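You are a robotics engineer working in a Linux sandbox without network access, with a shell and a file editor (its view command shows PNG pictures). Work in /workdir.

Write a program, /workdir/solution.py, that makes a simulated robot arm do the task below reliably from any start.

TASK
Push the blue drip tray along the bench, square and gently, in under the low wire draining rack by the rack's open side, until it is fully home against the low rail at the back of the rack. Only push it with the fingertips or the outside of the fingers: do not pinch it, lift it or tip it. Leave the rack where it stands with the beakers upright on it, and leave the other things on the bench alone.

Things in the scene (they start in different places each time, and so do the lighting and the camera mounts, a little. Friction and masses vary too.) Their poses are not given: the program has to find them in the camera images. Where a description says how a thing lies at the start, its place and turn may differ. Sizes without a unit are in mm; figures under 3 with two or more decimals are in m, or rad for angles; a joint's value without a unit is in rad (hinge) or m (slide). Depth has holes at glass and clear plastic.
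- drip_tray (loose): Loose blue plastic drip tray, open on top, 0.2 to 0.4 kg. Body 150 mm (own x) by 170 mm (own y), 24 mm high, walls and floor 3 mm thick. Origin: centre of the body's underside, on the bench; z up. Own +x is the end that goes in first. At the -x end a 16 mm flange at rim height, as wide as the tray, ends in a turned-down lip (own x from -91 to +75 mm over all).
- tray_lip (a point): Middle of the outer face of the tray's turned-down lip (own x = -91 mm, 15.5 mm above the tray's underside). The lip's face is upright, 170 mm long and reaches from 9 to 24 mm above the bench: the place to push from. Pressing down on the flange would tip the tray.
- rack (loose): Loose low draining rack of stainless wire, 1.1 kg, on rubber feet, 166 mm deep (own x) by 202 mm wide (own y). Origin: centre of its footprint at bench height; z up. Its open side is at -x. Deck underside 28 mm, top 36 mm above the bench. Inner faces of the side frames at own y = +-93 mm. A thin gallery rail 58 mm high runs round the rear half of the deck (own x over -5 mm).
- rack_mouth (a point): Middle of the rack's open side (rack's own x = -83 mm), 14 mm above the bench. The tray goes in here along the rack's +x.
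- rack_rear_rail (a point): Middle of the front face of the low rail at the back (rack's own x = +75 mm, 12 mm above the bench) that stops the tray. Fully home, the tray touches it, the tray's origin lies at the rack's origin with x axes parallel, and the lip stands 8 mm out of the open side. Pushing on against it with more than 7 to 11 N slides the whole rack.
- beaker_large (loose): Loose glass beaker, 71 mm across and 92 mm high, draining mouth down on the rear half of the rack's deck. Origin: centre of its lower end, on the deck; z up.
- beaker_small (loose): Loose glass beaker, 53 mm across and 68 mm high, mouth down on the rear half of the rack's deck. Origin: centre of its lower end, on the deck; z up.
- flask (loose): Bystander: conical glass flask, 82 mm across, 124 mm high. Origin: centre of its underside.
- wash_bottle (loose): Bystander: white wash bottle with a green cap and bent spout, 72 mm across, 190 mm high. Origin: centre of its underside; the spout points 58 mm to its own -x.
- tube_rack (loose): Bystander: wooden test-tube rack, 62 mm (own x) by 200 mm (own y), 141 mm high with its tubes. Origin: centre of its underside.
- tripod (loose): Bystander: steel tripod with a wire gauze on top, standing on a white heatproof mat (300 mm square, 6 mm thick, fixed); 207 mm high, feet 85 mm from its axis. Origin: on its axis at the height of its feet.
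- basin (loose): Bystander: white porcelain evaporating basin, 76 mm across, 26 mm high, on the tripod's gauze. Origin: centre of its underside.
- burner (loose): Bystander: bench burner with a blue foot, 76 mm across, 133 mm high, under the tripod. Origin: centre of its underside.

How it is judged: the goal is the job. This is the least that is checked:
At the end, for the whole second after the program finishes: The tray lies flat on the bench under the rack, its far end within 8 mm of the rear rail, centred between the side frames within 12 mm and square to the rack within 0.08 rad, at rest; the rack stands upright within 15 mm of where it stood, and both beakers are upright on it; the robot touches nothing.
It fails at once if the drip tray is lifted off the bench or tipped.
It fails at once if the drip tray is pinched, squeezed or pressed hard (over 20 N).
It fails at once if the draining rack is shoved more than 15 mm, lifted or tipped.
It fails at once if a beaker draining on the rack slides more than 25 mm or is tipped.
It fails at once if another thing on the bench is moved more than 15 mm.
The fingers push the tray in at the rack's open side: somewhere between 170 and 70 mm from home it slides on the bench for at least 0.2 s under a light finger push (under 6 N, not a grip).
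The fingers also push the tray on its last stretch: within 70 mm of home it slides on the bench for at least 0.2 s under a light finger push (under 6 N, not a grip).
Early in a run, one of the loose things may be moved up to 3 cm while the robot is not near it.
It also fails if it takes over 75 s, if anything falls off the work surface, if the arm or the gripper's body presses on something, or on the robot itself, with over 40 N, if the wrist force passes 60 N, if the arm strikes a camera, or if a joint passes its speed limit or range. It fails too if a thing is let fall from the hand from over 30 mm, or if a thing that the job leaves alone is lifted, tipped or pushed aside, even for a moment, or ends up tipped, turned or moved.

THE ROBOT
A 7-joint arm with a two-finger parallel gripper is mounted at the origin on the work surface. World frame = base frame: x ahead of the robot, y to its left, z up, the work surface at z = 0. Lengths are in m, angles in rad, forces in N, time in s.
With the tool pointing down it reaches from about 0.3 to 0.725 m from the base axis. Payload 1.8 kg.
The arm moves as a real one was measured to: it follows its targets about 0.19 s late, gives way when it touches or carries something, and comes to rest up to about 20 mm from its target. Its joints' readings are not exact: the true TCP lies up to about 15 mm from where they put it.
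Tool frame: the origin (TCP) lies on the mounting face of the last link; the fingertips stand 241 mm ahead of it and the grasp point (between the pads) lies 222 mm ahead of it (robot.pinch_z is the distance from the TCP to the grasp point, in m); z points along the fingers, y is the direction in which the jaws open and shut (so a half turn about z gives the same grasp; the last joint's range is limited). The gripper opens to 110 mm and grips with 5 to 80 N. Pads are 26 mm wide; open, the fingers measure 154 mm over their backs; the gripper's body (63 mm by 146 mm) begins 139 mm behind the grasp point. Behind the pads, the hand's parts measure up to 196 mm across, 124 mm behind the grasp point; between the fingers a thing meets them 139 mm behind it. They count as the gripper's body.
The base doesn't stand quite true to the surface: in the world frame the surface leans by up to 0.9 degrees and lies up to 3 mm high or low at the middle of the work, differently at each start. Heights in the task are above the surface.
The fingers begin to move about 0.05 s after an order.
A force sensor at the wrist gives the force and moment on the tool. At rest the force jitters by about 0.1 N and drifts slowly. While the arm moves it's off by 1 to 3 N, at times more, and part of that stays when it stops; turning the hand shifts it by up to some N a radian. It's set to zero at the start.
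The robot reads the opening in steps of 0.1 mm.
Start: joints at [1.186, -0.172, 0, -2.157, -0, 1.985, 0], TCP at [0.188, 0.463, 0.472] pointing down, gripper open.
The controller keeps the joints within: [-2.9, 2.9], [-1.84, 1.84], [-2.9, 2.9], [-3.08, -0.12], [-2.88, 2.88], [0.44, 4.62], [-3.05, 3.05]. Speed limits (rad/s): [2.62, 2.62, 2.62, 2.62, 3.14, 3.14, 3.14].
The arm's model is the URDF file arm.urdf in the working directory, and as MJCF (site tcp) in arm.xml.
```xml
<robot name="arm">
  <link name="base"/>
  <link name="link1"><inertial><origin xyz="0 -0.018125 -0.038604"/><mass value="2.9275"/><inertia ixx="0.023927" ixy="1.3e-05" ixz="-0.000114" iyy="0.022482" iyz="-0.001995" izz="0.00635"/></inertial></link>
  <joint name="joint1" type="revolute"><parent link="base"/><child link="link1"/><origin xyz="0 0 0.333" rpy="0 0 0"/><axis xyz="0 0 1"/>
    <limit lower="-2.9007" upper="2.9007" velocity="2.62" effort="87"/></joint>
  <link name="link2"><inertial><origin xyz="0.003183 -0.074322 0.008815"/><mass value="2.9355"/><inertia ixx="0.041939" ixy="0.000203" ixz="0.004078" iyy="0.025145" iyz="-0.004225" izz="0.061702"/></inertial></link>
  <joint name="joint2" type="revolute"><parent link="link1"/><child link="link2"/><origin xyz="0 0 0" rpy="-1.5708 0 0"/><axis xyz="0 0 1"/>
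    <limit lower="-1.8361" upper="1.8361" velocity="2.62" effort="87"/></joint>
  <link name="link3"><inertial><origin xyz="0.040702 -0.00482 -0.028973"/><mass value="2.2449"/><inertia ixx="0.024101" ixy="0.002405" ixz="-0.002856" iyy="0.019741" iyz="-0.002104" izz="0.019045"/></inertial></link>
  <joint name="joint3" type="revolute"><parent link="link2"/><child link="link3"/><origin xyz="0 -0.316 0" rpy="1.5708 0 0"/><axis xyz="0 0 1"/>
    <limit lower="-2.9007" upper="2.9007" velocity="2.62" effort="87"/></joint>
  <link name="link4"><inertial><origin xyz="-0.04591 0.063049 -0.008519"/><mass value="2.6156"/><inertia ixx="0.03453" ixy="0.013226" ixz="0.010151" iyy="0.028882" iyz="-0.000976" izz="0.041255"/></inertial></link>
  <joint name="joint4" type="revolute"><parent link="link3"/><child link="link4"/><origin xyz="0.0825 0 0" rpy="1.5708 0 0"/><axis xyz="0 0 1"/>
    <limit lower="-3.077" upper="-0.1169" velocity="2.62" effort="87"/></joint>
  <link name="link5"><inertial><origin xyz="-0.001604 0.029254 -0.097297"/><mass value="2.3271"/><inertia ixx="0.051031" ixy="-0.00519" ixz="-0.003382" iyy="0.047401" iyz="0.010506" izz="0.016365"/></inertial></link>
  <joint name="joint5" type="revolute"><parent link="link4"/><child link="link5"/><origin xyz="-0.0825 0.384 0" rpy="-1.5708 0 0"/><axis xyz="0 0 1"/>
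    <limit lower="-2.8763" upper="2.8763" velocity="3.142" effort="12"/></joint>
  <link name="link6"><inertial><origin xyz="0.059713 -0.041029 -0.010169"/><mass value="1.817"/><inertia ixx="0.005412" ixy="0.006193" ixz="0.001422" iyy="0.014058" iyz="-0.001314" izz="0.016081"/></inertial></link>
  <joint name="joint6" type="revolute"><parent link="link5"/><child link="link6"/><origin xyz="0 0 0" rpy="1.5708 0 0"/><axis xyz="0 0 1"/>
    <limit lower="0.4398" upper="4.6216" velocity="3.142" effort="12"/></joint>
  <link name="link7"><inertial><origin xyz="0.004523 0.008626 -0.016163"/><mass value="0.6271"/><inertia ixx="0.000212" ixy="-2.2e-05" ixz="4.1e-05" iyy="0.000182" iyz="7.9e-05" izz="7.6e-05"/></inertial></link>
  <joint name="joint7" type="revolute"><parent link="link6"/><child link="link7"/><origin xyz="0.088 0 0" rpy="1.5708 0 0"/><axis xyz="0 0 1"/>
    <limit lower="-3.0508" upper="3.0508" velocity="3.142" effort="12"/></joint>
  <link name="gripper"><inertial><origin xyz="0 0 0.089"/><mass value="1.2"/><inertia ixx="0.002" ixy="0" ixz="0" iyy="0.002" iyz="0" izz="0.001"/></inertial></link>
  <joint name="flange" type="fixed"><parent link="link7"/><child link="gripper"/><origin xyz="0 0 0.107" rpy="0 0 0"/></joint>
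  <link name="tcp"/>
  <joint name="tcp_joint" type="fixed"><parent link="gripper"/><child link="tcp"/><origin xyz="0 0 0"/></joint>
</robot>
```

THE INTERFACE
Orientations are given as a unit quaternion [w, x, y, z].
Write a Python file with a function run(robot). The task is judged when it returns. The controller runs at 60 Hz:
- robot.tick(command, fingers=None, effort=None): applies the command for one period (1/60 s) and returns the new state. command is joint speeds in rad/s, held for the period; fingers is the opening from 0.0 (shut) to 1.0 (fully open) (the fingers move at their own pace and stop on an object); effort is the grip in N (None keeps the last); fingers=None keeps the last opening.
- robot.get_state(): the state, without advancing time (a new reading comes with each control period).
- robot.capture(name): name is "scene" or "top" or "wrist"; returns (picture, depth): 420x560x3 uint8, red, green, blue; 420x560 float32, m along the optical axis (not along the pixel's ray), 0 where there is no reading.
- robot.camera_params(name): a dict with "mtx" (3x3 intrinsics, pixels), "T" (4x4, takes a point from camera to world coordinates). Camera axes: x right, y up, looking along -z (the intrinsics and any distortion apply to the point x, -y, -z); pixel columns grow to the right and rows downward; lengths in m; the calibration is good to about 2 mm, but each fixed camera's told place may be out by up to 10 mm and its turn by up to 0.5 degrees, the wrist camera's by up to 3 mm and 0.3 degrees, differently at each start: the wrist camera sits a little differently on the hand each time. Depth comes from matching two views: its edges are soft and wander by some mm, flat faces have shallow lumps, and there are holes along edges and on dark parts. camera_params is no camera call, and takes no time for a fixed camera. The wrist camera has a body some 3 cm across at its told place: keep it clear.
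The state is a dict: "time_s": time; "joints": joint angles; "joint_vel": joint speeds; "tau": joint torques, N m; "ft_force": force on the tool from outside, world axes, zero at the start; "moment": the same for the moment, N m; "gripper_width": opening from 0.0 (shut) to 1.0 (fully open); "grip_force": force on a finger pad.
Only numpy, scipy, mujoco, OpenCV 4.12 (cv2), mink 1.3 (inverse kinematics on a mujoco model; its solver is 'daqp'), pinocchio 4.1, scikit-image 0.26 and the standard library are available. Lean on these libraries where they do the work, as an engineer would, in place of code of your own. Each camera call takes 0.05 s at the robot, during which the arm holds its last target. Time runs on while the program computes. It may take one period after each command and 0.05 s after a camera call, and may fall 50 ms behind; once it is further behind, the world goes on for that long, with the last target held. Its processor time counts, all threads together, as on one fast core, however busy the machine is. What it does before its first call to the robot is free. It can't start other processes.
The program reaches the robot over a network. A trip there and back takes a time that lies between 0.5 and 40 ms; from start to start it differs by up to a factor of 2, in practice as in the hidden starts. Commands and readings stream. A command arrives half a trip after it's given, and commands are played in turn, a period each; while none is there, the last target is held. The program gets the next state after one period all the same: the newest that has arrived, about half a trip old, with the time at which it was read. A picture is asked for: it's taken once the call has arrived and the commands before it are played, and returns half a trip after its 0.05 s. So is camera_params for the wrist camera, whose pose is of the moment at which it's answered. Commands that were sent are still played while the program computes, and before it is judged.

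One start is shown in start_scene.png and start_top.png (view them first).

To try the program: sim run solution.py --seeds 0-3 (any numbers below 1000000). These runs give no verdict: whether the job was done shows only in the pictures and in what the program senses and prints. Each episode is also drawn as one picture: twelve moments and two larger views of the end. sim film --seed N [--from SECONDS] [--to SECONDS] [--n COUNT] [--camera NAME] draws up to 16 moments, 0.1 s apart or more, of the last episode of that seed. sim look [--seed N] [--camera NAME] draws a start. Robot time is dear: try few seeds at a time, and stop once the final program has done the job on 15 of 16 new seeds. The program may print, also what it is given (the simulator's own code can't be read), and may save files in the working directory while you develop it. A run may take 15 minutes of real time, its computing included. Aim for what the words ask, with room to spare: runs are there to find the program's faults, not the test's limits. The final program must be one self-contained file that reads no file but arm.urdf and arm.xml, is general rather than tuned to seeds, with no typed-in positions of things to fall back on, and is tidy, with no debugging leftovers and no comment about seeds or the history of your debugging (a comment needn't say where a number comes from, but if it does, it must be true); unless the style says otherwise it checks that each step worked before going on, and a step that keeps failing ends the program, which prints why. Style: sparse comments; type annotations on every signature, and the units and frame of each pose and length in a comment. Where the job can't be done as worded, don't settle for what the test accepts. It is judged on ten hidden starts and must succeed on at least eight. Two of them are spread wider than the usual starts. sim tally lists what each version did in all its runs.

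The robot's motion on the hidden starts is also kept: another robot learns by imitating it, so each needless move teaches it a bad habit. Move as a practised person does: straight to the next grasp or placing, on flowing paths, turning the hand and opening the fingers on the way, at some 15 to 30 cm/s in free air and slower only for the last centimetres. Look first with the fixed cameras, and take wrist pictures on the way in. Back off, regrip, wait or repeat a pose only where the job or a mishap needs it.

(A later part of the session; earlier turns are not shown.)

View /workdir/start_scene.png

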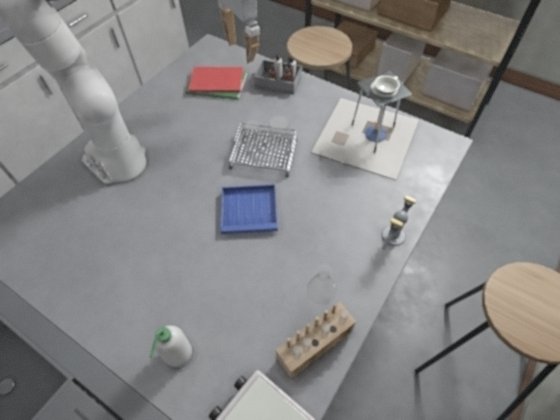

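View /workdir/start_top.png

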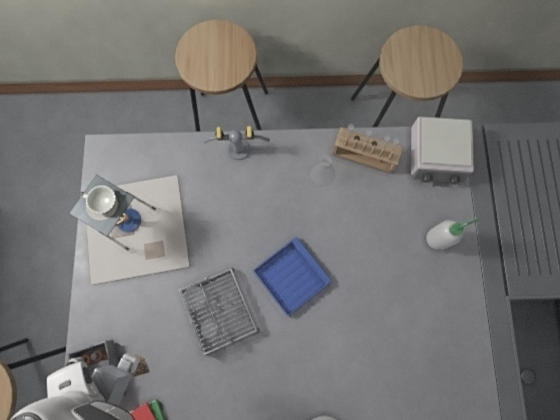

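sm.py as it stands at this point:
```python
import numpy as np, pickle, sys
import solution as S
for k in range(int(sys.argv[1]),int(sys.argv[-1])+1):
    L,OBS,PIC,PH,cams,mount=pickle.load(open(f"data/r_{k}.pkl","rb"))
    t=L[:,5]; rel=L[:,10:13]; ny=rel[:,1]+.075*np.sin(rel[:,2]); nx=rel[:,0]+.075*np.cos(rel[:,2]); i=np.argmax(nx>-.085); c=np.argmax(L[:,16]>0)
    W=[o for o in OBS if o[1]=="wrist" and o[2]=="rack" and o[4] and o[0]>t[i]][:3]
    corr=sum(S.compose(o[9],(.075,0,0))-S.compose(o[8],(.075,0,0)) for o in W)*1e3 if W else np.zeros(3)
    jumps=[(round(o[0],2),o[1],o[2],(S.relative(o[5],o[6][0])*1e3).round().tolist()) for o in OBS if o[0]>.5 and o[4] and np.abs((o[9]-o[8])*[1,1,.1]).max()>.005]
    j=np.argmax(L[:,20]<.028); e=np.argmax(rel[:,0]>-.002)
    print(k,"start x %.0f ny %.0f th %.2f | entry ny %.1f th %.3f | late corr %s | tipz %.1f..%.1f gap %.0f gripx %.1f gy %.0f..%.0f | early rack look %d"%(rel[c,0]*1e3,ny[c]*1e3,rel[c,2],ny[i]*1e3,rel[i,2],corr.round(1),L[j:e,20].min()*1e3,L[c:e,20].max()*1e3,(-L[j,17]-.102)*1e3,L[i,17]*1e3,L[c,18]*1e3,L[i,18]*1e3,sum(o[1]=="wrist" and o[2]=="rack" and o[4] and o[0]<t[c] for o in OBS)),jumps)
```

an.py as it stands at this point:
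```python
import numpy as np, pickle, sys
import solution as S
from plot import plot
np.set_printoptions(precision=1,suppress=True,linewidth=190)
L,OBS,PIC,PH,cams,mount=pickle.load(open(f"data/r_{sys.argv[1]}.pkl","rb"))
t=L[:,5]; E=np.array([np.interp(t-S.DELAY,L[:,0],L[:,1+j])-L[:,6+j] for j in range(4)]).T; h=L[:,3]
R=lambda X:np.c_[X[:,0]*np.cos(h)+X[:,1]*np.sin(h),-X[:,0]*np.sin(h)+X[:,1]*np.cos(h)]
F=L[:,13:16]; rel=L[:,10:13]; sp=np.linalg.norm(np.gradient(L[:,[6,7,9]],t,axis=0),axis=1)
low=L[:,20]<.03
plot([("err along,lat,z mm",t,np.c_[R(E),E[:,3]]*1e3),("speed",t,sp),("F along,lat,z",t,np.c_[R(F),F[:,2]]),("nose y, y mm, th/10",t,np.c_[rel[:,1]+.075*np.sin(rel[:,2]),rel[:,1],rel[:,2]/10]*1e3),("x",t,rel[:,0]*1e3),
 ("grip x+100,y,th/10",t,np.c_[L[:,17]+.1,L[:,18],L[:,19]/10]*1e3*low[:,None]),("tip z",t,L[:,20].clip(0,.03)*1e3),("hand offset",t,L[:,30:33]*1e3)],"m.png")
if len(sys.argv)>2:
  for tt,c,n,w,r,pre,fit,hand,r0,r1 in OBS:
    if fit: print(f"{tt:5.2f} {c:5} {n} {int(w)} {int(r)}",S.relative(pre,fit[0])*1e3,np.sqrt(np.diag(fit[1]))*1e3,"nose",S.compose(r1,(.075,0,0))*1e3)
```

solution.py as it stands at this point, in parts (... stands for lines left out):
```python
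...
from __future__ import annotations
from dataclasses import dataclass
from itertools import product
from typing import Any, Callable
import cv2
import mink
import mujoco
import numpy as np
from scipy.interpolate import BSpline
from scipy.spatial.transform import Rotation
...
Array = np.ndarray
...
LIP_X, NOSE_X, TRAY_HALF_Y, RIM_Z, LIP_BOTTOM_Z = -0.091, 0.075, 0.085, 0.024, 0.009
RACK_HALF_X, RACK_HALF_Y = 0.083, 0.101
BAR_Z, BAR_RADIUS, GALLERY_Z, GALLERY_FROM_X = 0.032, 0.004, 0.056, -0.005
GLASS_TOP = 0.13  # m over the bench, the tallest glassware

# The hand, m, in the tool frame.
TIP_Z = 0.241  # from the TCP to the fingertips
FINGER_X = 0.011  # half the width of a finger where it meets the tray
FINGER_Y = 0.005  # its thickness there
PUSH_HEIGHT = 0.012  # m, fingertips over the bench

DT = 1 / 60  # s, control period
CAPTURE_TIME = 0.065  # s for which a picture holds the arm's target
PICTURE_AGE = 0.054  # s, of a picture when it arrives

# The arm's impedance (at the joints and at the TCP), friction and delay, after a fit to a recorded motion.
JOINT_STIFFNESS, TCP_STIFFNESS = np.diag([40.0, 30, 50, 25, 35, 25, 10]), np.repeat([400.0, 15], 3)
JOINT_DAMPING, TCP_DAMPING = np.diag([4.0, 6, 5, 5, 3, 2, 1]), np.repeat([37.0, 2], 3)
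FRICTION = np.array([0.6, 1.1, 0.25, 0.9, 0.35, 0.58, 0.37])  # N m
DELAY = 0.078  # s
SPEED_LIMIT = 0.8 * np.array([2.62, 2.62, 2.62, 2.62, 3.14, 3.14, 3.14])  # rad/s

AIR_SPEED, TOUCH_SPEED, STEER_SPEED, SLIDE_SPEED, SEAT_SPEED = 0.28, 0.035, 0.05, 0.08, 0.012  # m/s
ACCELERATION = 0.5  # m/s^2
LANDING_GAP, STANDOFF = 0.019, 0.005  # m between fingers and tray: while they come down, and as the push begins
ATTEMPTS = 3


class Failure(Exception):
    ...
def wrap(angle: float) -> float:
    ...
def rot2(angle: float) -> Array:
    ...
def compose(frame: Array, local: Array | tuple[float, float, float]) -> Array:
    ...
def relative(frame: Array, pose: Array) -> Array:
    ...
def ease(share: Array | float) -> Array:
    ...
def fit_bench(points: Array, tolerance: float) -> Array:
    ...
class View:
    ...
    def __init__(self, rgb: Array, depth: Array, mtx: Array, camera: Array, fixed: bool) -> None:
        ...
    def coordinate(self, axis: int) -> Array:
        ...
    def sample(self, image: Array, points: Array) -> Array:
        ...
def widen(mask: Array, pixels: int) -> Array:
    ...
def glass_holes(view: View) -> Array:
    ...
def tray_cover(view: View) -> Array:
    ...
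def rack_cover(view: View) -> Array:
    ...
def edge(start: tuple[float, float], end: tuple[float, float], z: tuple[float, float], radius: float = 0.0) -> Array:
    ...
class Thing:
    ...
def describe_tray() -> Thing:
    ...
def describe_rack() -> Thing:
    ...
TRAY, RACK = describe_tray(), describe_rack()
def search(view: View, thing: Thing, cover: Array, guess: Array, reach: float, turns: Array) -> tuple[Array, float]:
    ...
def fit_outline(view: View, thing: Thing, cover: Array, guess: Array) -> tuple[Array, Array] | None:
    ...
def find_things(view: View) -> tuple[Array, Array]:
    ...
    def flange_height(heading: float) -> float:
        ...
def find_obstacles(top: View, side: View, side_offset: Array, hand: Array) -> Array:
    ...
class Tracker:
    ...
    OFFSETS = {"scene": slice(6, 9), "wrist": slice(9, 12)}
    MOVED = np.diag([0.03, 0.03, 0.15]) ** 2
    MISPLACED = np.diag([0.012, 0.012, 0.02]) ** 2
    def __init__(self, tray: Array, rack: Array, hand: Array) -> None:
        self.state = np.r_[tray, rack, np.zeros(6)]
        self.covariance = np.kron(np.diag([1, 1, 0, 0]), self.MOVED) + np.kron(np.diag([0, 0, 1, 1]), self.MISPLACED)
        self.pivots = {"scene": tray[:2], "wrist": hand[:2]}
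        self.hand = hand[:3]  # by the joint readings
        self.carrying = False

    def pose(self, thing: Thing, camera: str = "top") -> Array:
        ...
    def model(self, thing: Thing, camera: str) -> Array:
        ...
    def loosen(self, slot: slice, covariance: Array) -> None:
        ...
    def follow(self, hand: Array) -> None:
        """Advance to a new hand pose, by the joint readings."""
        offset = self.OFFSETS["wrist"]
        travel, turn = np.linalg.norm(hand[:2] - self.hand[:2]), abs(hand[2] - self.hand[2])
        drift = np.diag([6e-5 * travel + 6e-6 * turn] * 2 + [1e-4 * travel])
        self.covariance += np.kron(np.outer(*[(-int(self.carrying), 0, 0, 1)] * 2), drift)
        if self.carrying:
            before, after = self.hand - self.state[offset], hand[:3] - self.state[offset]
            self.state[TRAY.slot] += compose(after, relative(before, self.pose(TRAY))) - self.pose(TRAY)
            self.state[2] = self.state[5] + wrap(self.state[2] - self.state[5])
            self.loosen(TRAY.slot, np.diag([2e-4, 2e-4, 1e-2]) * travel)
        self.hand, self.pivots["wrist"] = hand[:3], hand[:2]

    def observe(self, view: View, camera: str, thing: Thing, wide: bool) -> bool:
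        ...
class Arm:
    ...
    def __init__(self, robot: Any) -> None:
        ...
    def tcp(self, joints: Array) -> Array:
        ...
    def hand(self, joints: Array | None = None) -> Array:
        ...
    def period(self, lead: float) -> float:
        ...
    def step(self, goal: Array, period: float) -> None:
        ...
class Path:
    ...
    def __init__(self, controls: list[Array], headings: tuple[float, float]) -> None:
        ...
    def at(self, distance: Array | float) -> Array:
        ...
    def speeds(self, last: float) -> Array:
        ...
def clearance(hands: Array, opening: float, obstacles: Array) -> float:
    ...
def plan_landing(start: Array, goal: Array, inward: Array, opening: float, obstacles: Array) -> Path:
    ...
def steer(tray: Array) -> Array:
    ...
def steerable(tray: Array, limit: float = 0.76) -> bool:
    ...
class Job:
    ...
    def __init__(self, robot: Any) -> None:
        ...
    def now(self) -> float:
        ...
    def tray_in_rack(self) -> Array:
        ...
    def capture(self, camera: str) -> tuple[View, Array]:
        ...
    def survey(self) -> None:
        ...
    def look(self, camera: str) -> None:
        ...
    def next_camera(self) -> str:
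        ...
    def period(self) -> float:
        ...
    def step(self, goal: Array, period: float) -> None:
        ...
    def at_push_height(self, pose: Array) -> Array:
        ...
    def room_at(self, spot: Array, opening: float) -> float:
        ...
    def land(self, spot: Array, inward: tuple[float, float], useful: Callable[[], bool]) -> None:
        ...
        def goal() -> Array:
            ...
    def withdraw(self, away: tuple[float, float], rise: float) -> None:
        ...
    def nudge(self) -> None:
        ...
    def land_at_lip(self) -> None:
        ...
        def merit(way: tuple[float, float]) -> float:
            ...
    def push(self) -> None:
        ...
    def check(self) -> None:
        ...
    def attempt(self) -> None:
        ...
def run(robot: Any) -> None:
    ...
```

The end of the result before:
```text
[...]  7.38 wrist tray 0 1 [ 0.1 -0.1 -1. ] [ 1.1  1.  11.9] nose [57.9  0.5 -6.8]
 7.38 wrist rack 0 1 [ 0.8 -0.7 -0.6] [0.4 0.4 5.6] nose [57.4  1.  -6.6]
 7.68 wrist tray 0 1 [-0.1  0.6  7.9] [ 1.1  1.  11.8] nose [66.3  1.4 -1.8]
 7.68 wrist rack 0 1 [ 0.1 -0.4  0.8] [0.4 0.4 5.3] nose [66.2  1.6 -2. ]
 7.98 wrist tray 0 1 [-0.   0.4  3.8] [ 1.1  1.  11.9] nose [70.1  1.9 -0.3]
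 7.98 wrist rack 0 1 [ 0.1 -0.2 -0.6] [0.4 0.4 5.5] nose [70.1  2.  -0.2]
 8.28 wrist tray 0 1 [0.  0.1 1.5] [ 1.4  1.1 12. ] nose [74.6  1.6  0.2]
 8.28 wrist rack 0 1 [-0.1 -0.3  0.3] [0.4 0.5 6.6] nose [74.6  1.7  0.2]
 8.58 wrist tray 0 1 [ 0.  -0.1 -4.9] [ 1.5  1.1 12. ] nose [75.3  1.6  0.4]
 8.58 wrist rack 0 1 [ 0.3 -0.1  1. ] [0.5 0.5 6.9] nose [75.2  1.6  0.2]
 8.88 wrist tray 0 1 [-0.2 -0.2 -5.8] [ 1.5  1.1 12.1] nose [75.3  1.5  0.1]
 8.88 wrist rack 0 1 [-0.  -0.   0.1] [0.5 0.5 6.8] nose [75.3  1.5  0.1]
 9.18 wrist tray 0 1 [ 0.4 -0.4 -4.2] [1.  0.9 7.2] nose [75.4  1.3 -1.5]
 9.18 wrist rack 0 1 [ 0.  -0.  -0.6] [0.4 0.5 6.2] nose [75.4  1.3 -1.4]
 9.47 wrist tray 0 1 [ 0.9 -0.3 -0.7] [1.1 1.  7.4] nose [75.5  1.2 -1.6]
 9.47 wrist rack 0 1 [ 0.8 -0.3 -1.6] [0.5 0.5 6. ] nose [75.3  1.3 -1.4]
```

```bash
cd /workdir; cat > t6.py <<'E'
import numpy as np, pickle, sys
import solution as S
np.set_printoptions(precision=1,suppress=True,linewidth=200)
for k in range(0,9):
    L,OBS,PIC,PH,cams,mount=pickle.load(open(f"data/r_{k}.pkl","rb"))
    t=L[:,5]; c=np.argmax(L[:,16]>0); e=np.argmax(L[:,10]>-.004)
    print(k,"heading %.2f"%L[c,8],"b at contact",L[c,30:33]*1e3,"end",L[e,30:33]*1e3,"scene",L[e,27:30]*1e3)
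    # rack as the wrist measures it, in FK frame, while the hand advances
    W=[o for o in OBS if o[1]=="wrist" and o[2]=="rack" and o[4]]; ref=[o for o in W if o[0]<t[e]][-1][6][0]
    print("    hand x, mouth y:",[(int(S.relative(ref,o[7])[0]*1e3),round(S.relative(ref,S.compose(o[6][0],(-.07,0,0)))[1]*1e3,1).item()) for o in W if o[0]<t[e]])
    for cam in("top","scene"):
      print("   ",cam,"tray lateral innov",np.array([S.relative(o[5],o[6][0])[1]*1e3 for o in OBS if o[1]==cam and o[2]=="tray" and o[4] and o[0]>t[c]]))
    # colour check in the last picture
    n,im,de,b,a=[p for p in PIC if p[0]=="wrist"][-1]; arm=S.Arm(type("R",(),{"get_state":lambda s:a})())
    v=S.View(im,de,cams[n]["mtx"],arm.tcp(b["joints"]+.2*(a["joints"]-b["joints"]))@mount,False)
    r=S.fit_outline(v,S.RACK,S.rack_cover(v),W[-1][6][0])[0]
    def prof(x0,x1,z,img):
        x,y=np.meshgrid(np.linspace(x0,x1,12),np.arange(-.11,.1101,.0002)); return y[:,0],np.nanmean(v.sample(img,np.dstack([np.dstack([x,y])@S.rot2(r[2]).T+r[:2],x*0+z])),1)
    y,p=prof(-.065,-.04,.035,v.blueness); m=abs(y)<.077; ph=np.angle(np.sum(-(p[m]-p[m].mean())*np.exp(2j*np.pi*y[m]/.014)))/2/np.pi*14
    y,p=prof(-.089,-.0865,.024,v.blueness); yy=y[p>.18]; print("    wires centre %.1f  flange centre %.1f width %.1f"%(ph,(yy[0]+yy[-1])*500,(yy[-1]-yy[0])*1e3))
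E
python t6.py
```

```text
0 heading 2.13 b at contact [ 3.8 -8.6 16.9] end [ 6.  -7.4 17. ] scene [-16.5   6.    5. ]
    hand x, mouth y: [(-51, -2.3), (-182, 2.4), (-159, 1.8), (-135, 1.1), (-115, 0.3), (-110, 0.0), (-106, -0.0)]
    top tray lateral innov [-0.5 -1.1]
    scene tray lateral innov [1.9]
    wires centre 0.2  flange centre 1.5 width 168.2
1 heading 2.53 b at contact [-1.2 -9.3 13.8] end [ 1.9 -7.4 11.9] scene [-15.4   4.7   4.1]
    hand x, mouth y: [(-47, -2.6), (-183, 2.1), (-159, 1.6), (-136, 0.8), (-116, 0.2), (-111, -0.1), (-107, 0.0)]
    top tray lateral innov [2.6]
    scene tray lateral innov [-0.]
    wires centre 0.1  flange centre -2.1 width 141.0
2 heading -1.13 b at contact [21.8  0.2 13. ] end [19.7 -5.9 10.7] scene [ 3.  -8.   1.1]
    hand x, mouth y: [(-191, 2.2), (-166, 1.7), (-143, 1.1), (-120, 0.5), (-111, 0.1), (-107, -0.0)]
    top tray lateral innov [0.9 1.6]
    scene tray lateral innov [0.4]
    wires centre 0.1  flange centre 1.4 width 169.2
3 heading -1.61 b at contact [ 13.8 -16.4   0.3] end [ 11.8 -17.4  -3.9] scene [-1.3  1.6 -1.7]
    hand x, mouth y: [(-181, 1.3), (-157, 1.0), (-134, 0.6), (-115, 0.1), (-111, -0.0), (-107, -0.0)]
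    top tray lateral innov [1.]
    scene tray lateral innov [-0.7 -0.1]
    wires centre 0.2  flange centre 1.3 width 168.2
4 heading -1.76 b at contact [ 21.6 -19.7  12.5] end [ 19.4 -22.3  10.3] scene [ 11.3 -13.7   4.7]
    hand x, mouth y: [(-185, 1.8), (-161, 1.1), (-138, 0.8), (-117, 0.2), (-112, 0.1), (-108, 0.0)]
    top tray lateral innov [0.3]
    scene tray lateral innov [-0.5 -0.1]
    wires centre 0.3  flange centre 1.5 width 167.8
5 heading 1.94 b at contact [ -0.1 -10.5   8.8] end [ 3.6 -6.6 11.3] scene [-11.1   5.9  -0.8]
    hand x, mouth y: [(-43, -0.6), (-186, 2.4), (-161, 1.5), (-138, 0.9), (-116, 0.3), (-109, 0.1), (-106, -0.0)]
    top tray lateral innov [-0.3]
    scene tray lateral innov [2.4]
    wires centre 0.2  flange centre 1.3 width 167.8
6 heading -1.81 b at contact [11.7 -4.3 10.2] end [10.7 -4.4 10.6] scene [-4.1  6.2 -8. ]
    hand x, mouth y: [(-200, 0.9), (-176, 1.0), (-152, 0.5), (-129, 0.1), (-114, 0.1), (-110, 0.0)]
    top tray lateral innov [3.1]
    scene tray lateral innov [0.7 0.7]
    wires centre 0.2  flange centre 0.5 width 168.6
7 heading -0.76 b at contact [11.1 -7.  15.1] end [ 11.2 -12.8  11.2] scene [  8.4 -12.1   3.8]
    hand x, mouth y: [(-189, 2.5), (-165, 1.8), (-142, 1.1), (-120, 0.4), (-113, 0.2), (-109, 0.0)]
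    top tray lateral innov [-1.7]
    scene tray lateral innov [-0.4  0.4]
    wires centre -0.0  flange centre 1.5 width 168.6
8 heading -1.86 b at contact [  0.3 -10.2   7.2] end [ -1.2 -12.4   6.3] scene [-9.4 -5.8  1.9]
    hand x, mouth y: [(-185, 1.4), (-161, 1.1), (-137, 0.6), (-118, 0.2), (-112, 0.0)]
    top tray lateral innov [0.7 0.9]
    scene tray lateral innov [-0.6 -0. ]
    wires centre 0.1  flange centre 1.5 width 167.8
```

```bash
cd /workdir; cat > e4.py <<'E'
exec(open("ed.py").read())
rep("FINGER_X = 0.011","FINGER_X = 0.012")
rep("DELAY = 0.078  # s\n","DELAY = 0.078  # s\nBEARING_ERROR = -0.014  # rad about the base axis, the joint readings' usual error as the cameras show it\n")
rep("self.state = np.r_[tray, rack, np.zeros(6)]","self.state = np.r_[tray, rack, np.zeros(3), BEARING_ERROR * np.array([-hand[1], hand[0], 0])]")
between("        offset = self.OFFSETS[\"wrist\"]\n","        self.hand, self.pivots",'''        offset = self.OFFSETS["wrist"]
        dx, dy, turn = hand[:3] - self.hand
        travel = np.hypot(dx, dy)
        before = self.hand - self.state[offset]
        self.state[offset] += BEARING_ERROR * np.array([-dy, dx, 0])
        drift = np.diag([6e-5 * travel + 6e-6 * abs(turn)] * 2 + [1e-4 * travel])
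        self.covariance += np.kron(np.outer(*[(-int(self.carrying), 0, 0, 1)] * 2), drift)
        if self.carrying:
            tray = compose(hand[:3] - self.state[offset], relative(before, self.pose(TRAY)))
            self.state[TRAY.slot] = *tray[:2], self.state[2] + turn
            self.loosen(TRAY.slot, np.diag([2e-4, 2e-4, 1e-2]) * travel)
''')
open("solution.py","w").write(s)
E
python e4.py
cat >> dev.py <<'E'
import os, json
T=json.load(open("test.json")) if os.path.exists("test.json") else {}
if "move" in T:
    st2=S.Job.step; done=[]
    def step2(self,g,p):
        tt,who,d=T["move"]
        if not done and self.now>tt:
            done.append(1); sl=(S.TRAY if who=="tray" else S.RACK).slot; self.tracker.state[sl]=S.compose(self.tracker.state[sl],np.array(d))
        st2(self,g,p)
    S.Job.step=step2
if "move0" in T:
    sv=S.Job.survey
    def survey(self):
        sv(self); who,d=T["move0"]; sl=(S.TRAY if who=="tray" else S.RACK).slot; self.tracker.state[sl]=S.compose(self.tracker.state[sl],np.array(d))
    S.Job.survey=survey
if "limit" in T:
    sb=S.steerable; S.steerable=lambda t,l=.76: sb(t,l-.76+T["limit"])
if "jam" in T:
    sr=S.steer; S.steer=lambda t: sr(t+(np.array([0,T["jam"],0]) if sum(p[0]=="push" for p in PH)==1 else 0))
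E
cat > t7.py <<'E'
import numpy as np, pickle, cv2
o=[]
for k in range(9):
    PIC=pickle.load(open(f"data/r_{k}.pkl","rb"))[2]; T=[p[1] for p in PIC if p[0]=="top"]
    o.append(np.dstack([T[0][...,1],T[-1][...,1],T[-1][...,1]])[60:380])
cv2.imwrite("m.png",np.vstack([np.hstack(o[i*3:i*3+3]) for i in range(3)]))
E
python t7.py
go(){ echo "$2" > test.json; echo "== $2"; sim run dev.py --seeds $1-$1 | grep -v -e "^1 run"; rm test.json; }
go 3 '{"move0":["tray",[-0.022,0.02,0.05]]}'; go 6 '{"move":[2.6,"rack",[0.01,0.028,0]]}'; go 5 '{"move":[1.6,"tray",[0.0,0.03,0]]}'; python sm.py 9 11
```

View /workdir/m.png

```text
== {"move0":["tray",[-0.022,0.02,0.05]]}
seed 3: ran (11.53 s, 0.05 s of it while the program computed)
  peaks (forces smoothed over 0.04 s; joint_speed as a share of its limit): {'wrist_N': 3.62, 'joint_speed': 0.51}
  printed:
    The tray is home: -0.6 mm from the rail, 0.8 mm off centre, turned 0.001 rad.
    [('land', 0.12), ('push', 4.22), ('withdraw', 9.42)] 10.225
    log 9
seed 3 drawn, picture: /workdir/pics/film_27_3.png
== {"move":[2.6,"rack",[0.01,0.028,0]]}
seed 6: ran (11.08 s, 0.05 s of it while the program computed)
  peaks (forces smoothed over 0.04 s; joint_speed as a share of its limit): {'wrist_N': 4.77, 'joint_speed': 0.3}
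  printed:
    The tray is home: -0.7 mm from the rail, 2.0 mm off centre, turned 0.000 rad.
    [('land', 0.13), ('push', 4.12), ('withdraw', 8.98)] 9.775
    log 10
seed 6 drawn, picture: /workdir/pics/film_28_6.png
== {"move":[1.6,"tray",[0.0,0.03,0]]}
seed 5: ran (11.3 s, 0.05 s of it while the program computed)
  peaks (forces smoothed over 0.04 s; joint_speed as a share of its limit): {'wrist_N': 5.39, 'joint_speed': 0.49}
  printed:
    The tray is home: 0.0 mm from the rail, 1.1 mm off centre, turned -0.002 rad.
    [('land', 0.12), ('push', 3.95), ('withdraw', 9.21)] 9.9917
    log 11
seed 5 drawn, picture: /workdir/pics/film_29_5.png
9 start x -254 ny -18 th -0.22 | entry ny 1.0 th -0.019 | late corr [-3.1 -3.5  0.9] | tipz 10.7..12.5 gap 22 gripx -105.6 gy 4..4 | early rack look 0 [(0.99, 'top', 'tray', [21.0, -21.0, -49.0])]
10 start x -228 ny -4 th -0.10 | entry ny 1.7 th -0.017 | late corr [ -0.5   2.3 -10.6] | tipz 10.6..12.7 gap 19 gripx -102.7 gy -4..-4 | early rack look 1 [(2.73, 'top', 'rack', [-9.0, -27.0, -11.0])]
11 start x -255 ny -28 th -0.30 | entry ny 0.5 th -0.021 | late corr [-4.7 -1.2 -2.2] | tipz 10.8..12.7 gap 20 gripx -106.7 gy -10..-7 | early rack look 0 [(2.11, 'scene', 'tray', [-0.0, -30.0, 2.0])]
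```

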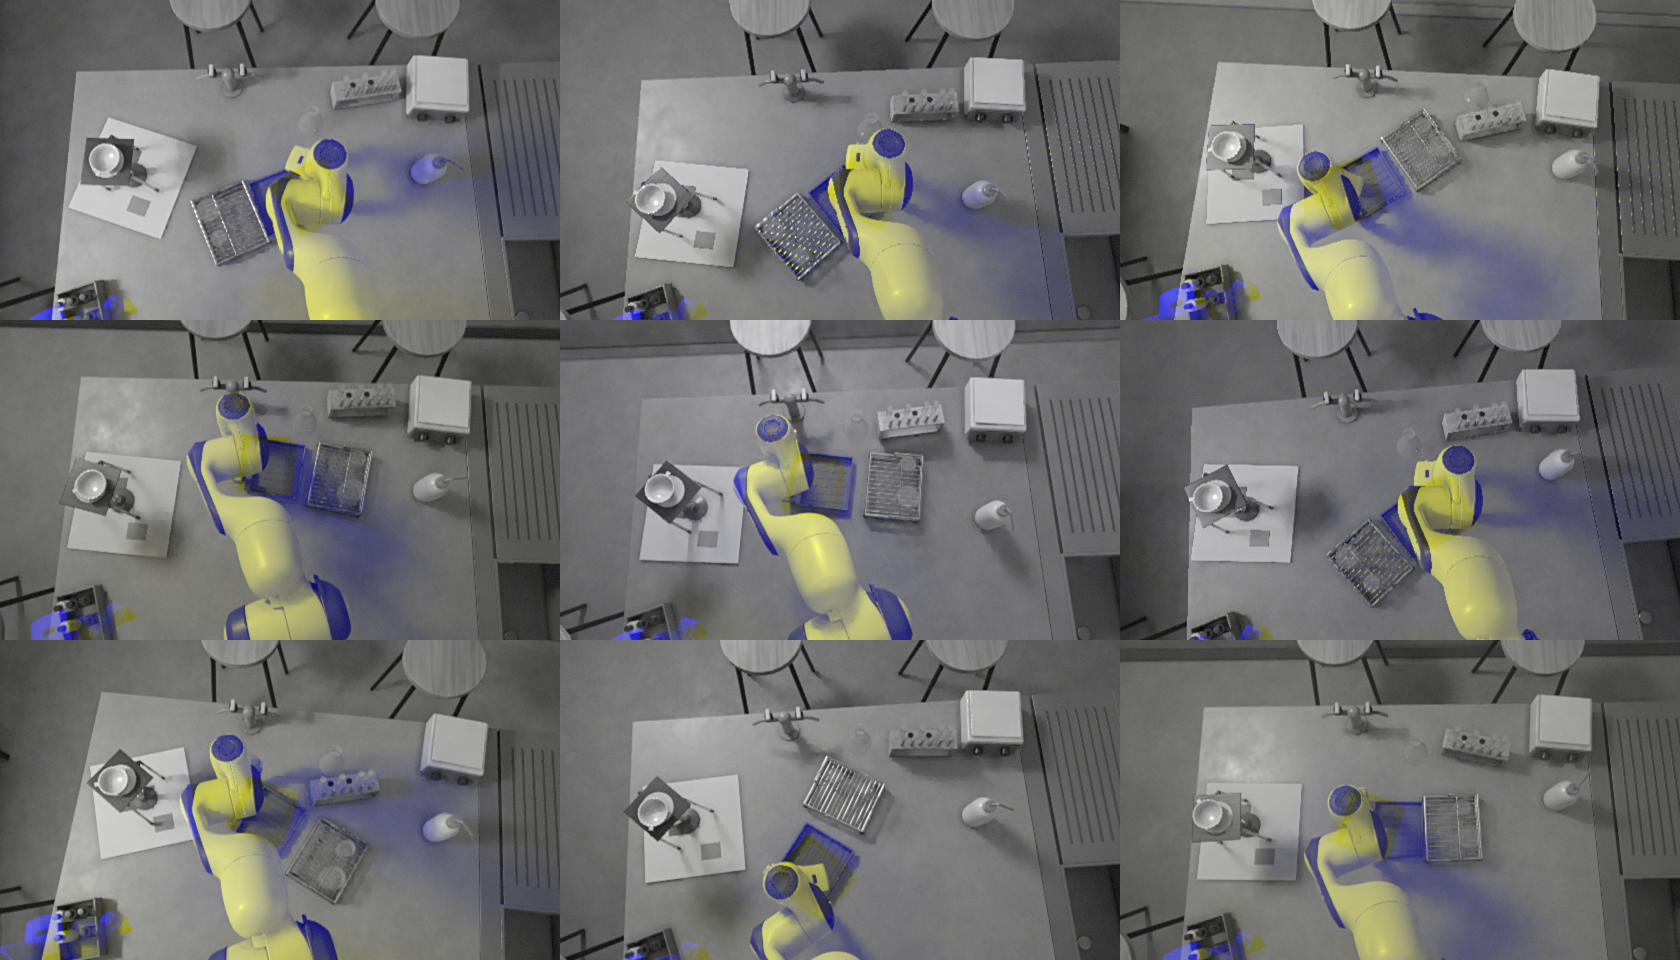

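```bash
cd /workdir; go(){ echo "$2" > test.json; echo "== $2"; sim run dev.py --seeds $1-$1 | grep -v -e "^1 run"; rm test.json; }
go 12 '{"limit":0.4}'; go 15 '{"jam":0.014}'; python an.py 13; cp m.png m2.png; python an.py 12
```

View /workdir/m.png

View /workdir/m2.png

```text
== {"limit":0.4}
seed 12: stopped at 12.87 s: the program stopped with an error, or used up its computing time (12.87 s, 0.06 s of it while the program computed)
  peaks (forces smoothed over 0.04 s; joint_speed as a share of its limit): {'wrist_N': 4.26, 'joint_speed': 0.4}
  printed:
    Traceback (most recent call last):
      File "/workdir/dev.py", line 39, in run
        pickle.dump((np.array(L),OBS,PIC,PH,J[0].cameras,J[0].mount),open(f"data/r_{k}.pkl","wb"))
        ~~~~~~~~~~~^^^^^^^^^^^^^^^^^^^^^^^^^^^^^^^^^^^^^^^^^^^^^^^^^^^^^^^^^^^^^^^^^^^^^^^^^^^^^^^
    OSError: [Errno 27] File too large
    The tray is home: -0.0 mm from the rail, 1.4 mm off centre, turned 0.001 rad.
    [('nudge', 0.12), ('land', 0.12), ('withdraw', 3.98), ('land', 4.57), ('push', 6.88), ('withdraw', 12.08)] 12.8667
    log 12
seed 12 drawn, picture: /workdir/pics/film_30_12.png
== {"jam":0.014}
seed 15: stopped at 12.62 s: the program stopped with an error, or used up its computing time (12.62 s, 0.05 s of it while the program computed)
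  peaks (forces smoothed over 0.04 s; joint_speed as a share of its limit): {'wrist_N': 7.26, 'joint_speed': 0.4}
  printed:
    Traceback (most recent call last):
      File "/workdir/dev.py", line 39, in run
        pickle.dump((np.array(L),OBS,PIC,PH,J[0].cameras,J[0].mount),open(f"data/r_{k}.pkl","wb"))
        ~~~~~~~~~~~^^^^^^^^^^^^^^^^^^^^^^^^^^^^^^^^^^^^^^^^^^^^^^^^^^^^^^^^^^^^^^^^^^^^^^^^^^^^^^^
    OSError: [Errno 27] File too large
    At 5.9 s: the tray is blocked 152 mm from home.
    At 8.9 s: the tray is blocked 132 mm from home.
    At 11.9 s: the tray is blocked 115 mm from home.
    Giving up.
    [('land', 0.13), ('push', 3.65), ('withdraw', 5.86), ('land', 6.56), ('push', 8.4), ('withdraw', 8.89), ('land', 9.58), ('push', 11.48), ('withdraw', 11.9)] 12.625
    log 13
seed 15 drawn, picture: /workdir/pics/film_31_15.png
Traceback (most recent call last):
  File "/workdir/an.py", line 5, in <module>
    L,OBS,PIC,PH,cams,mount=pickle.load(open(f"data/r_{sys.argv[1]}.pkl","rb"))
                            ~~~~~~~~~~~^^^^^^^^^^^^^^^^^^^^^^^^^^^^^^^^^^^^^^^^
_pickle.UnpicklingError: pickle data was truncated
Traceback (most recent call last):
  File "/workdir/an.py", line 5, in <module>
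    L,OBS,PIC,PH,cams,mount=pickle.load(open(f"data/r_{sys.argv[1]}.pkl","rb"))
                            ~~~~~~~~~~~^^^^^^^^^^^^^^^^^^^^^^^^^^^^^^^^^^^^^^^^
_pickle.UnpicklingError: pickle data was truncated
```

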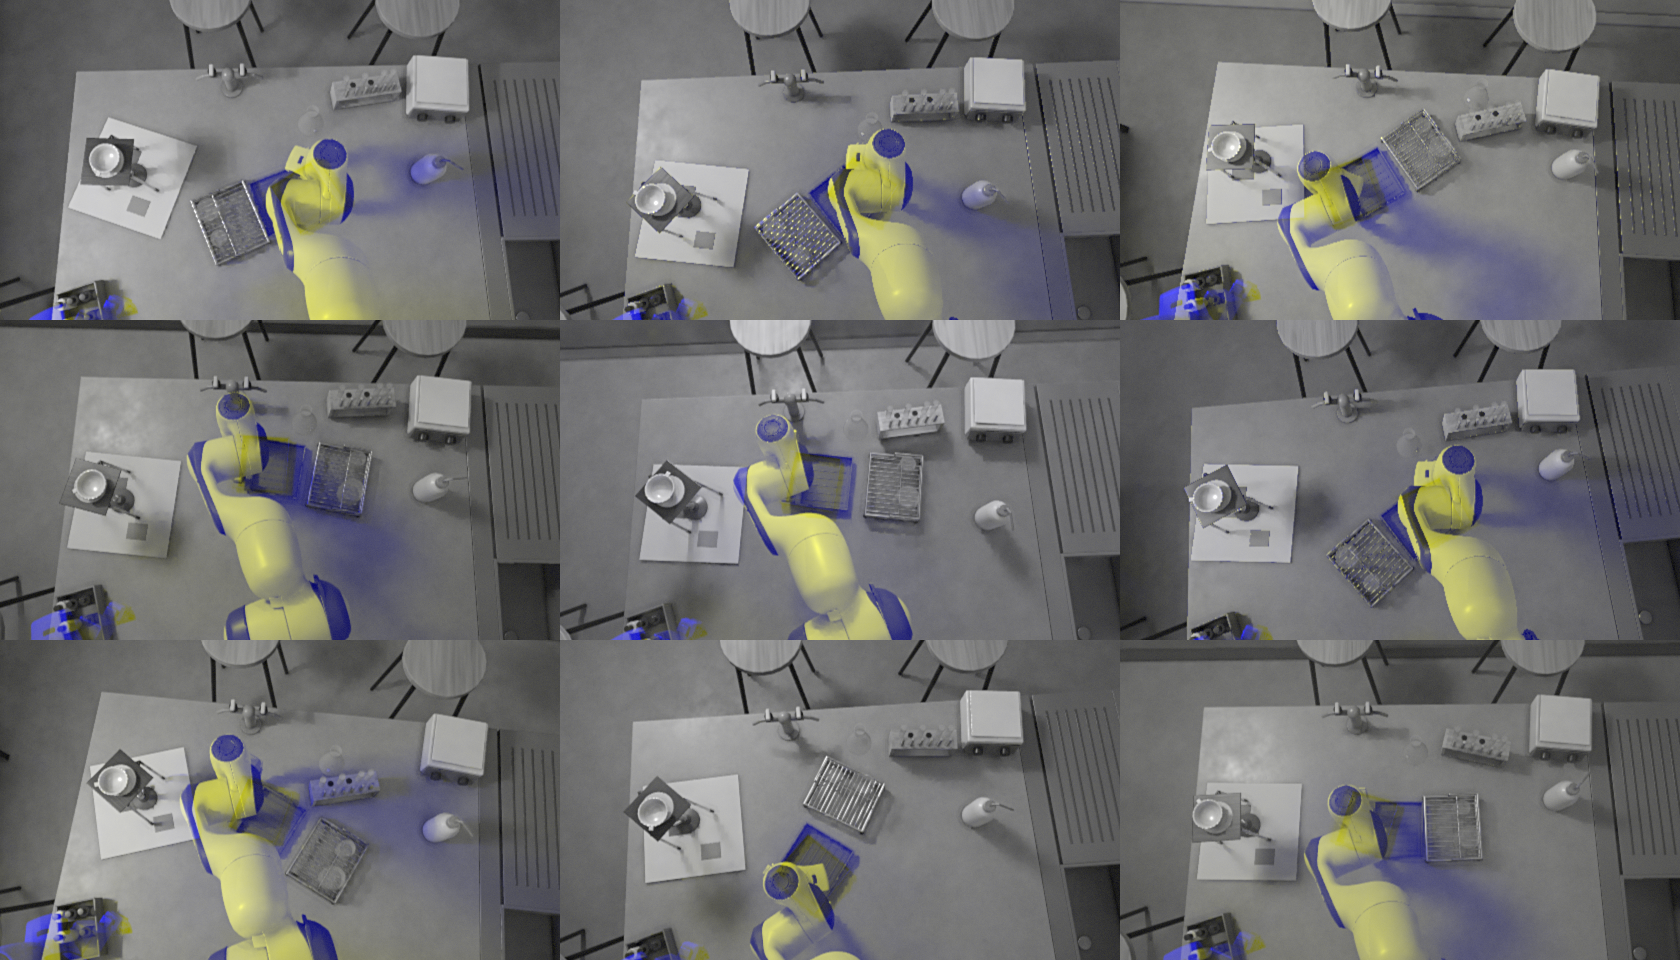

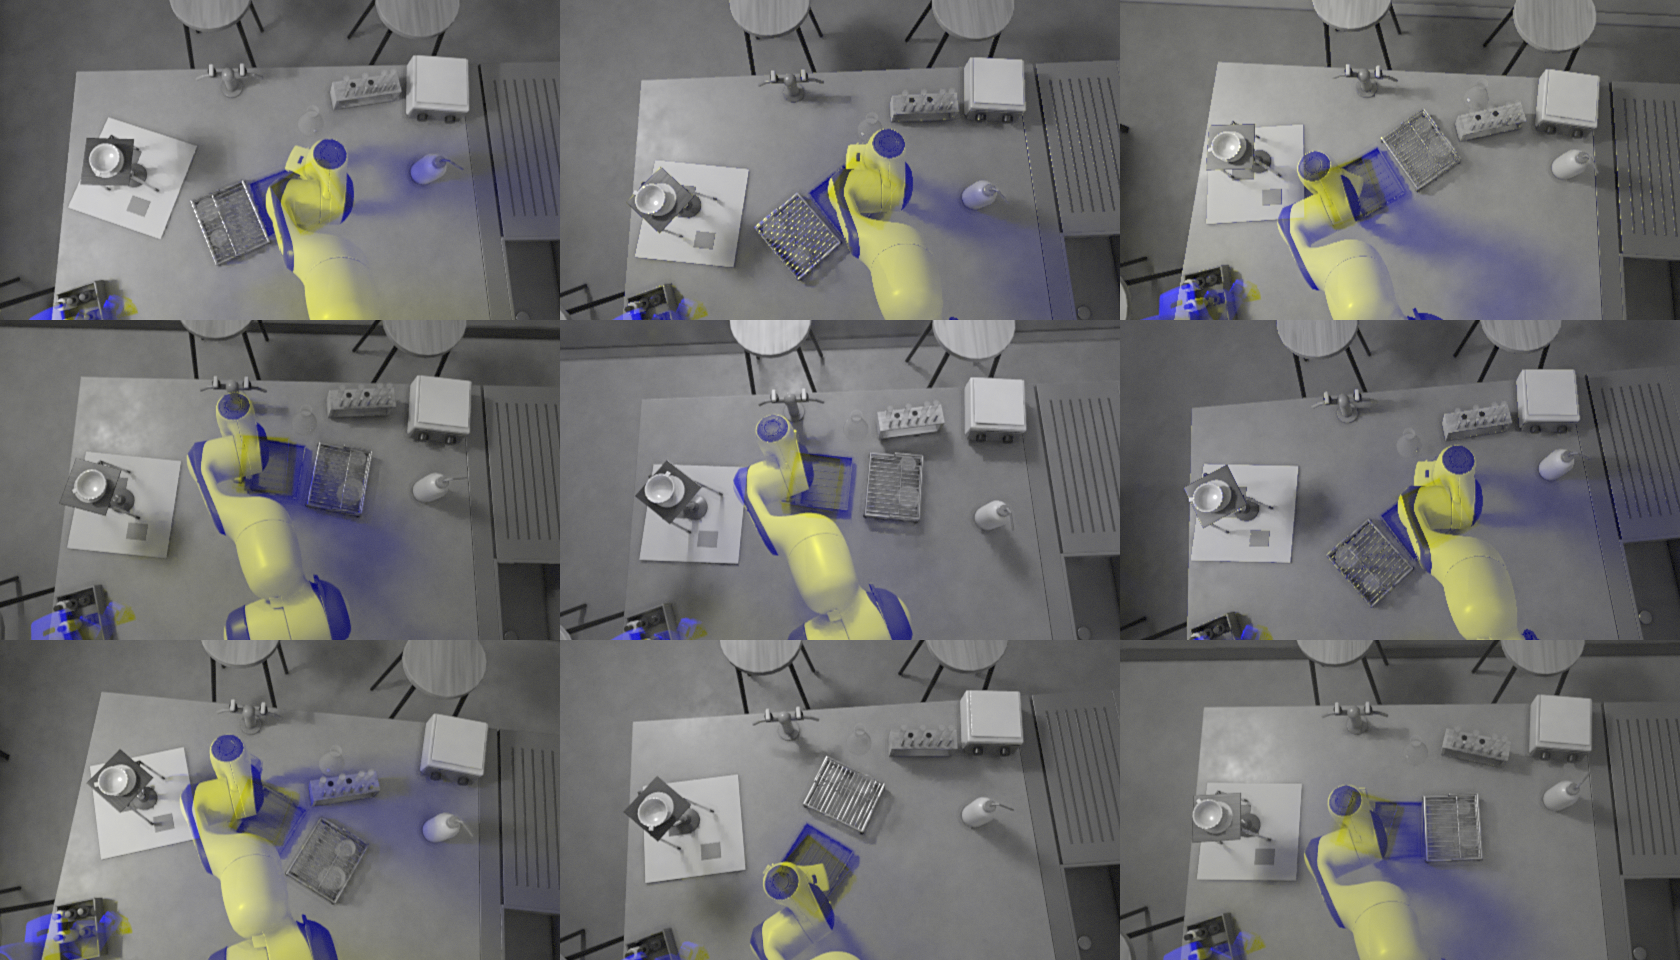

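View /workdir/pics/film_31_15.png

```bash
cd /workdir; sim film --seed 12 --from 2 --to 7 --n 16 --camera wrist
```

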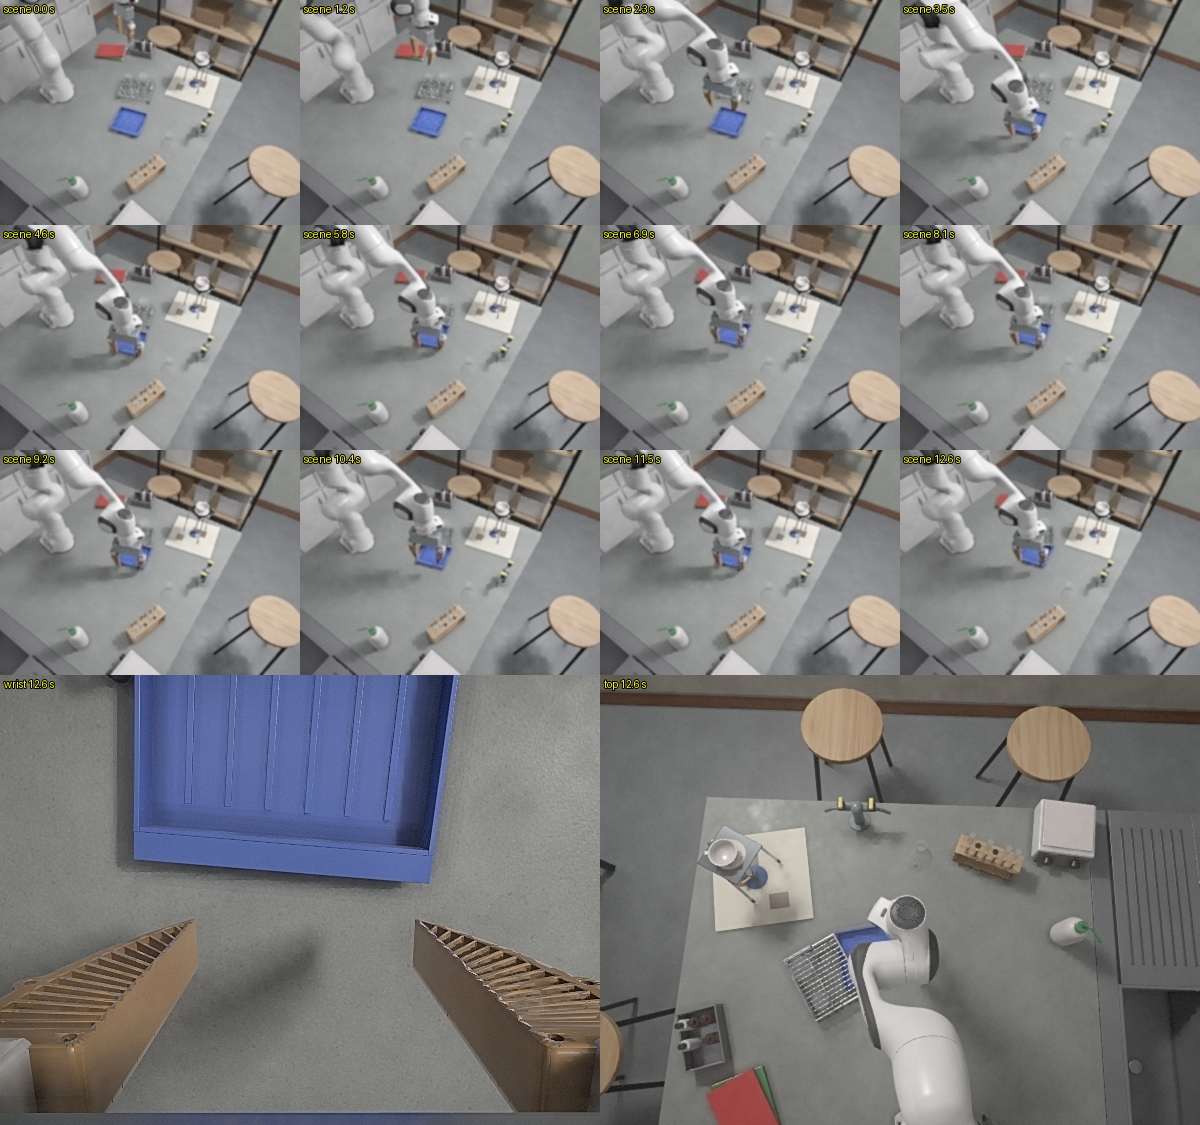

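```text
picture: /workdir/pics/part_0_12.png
```

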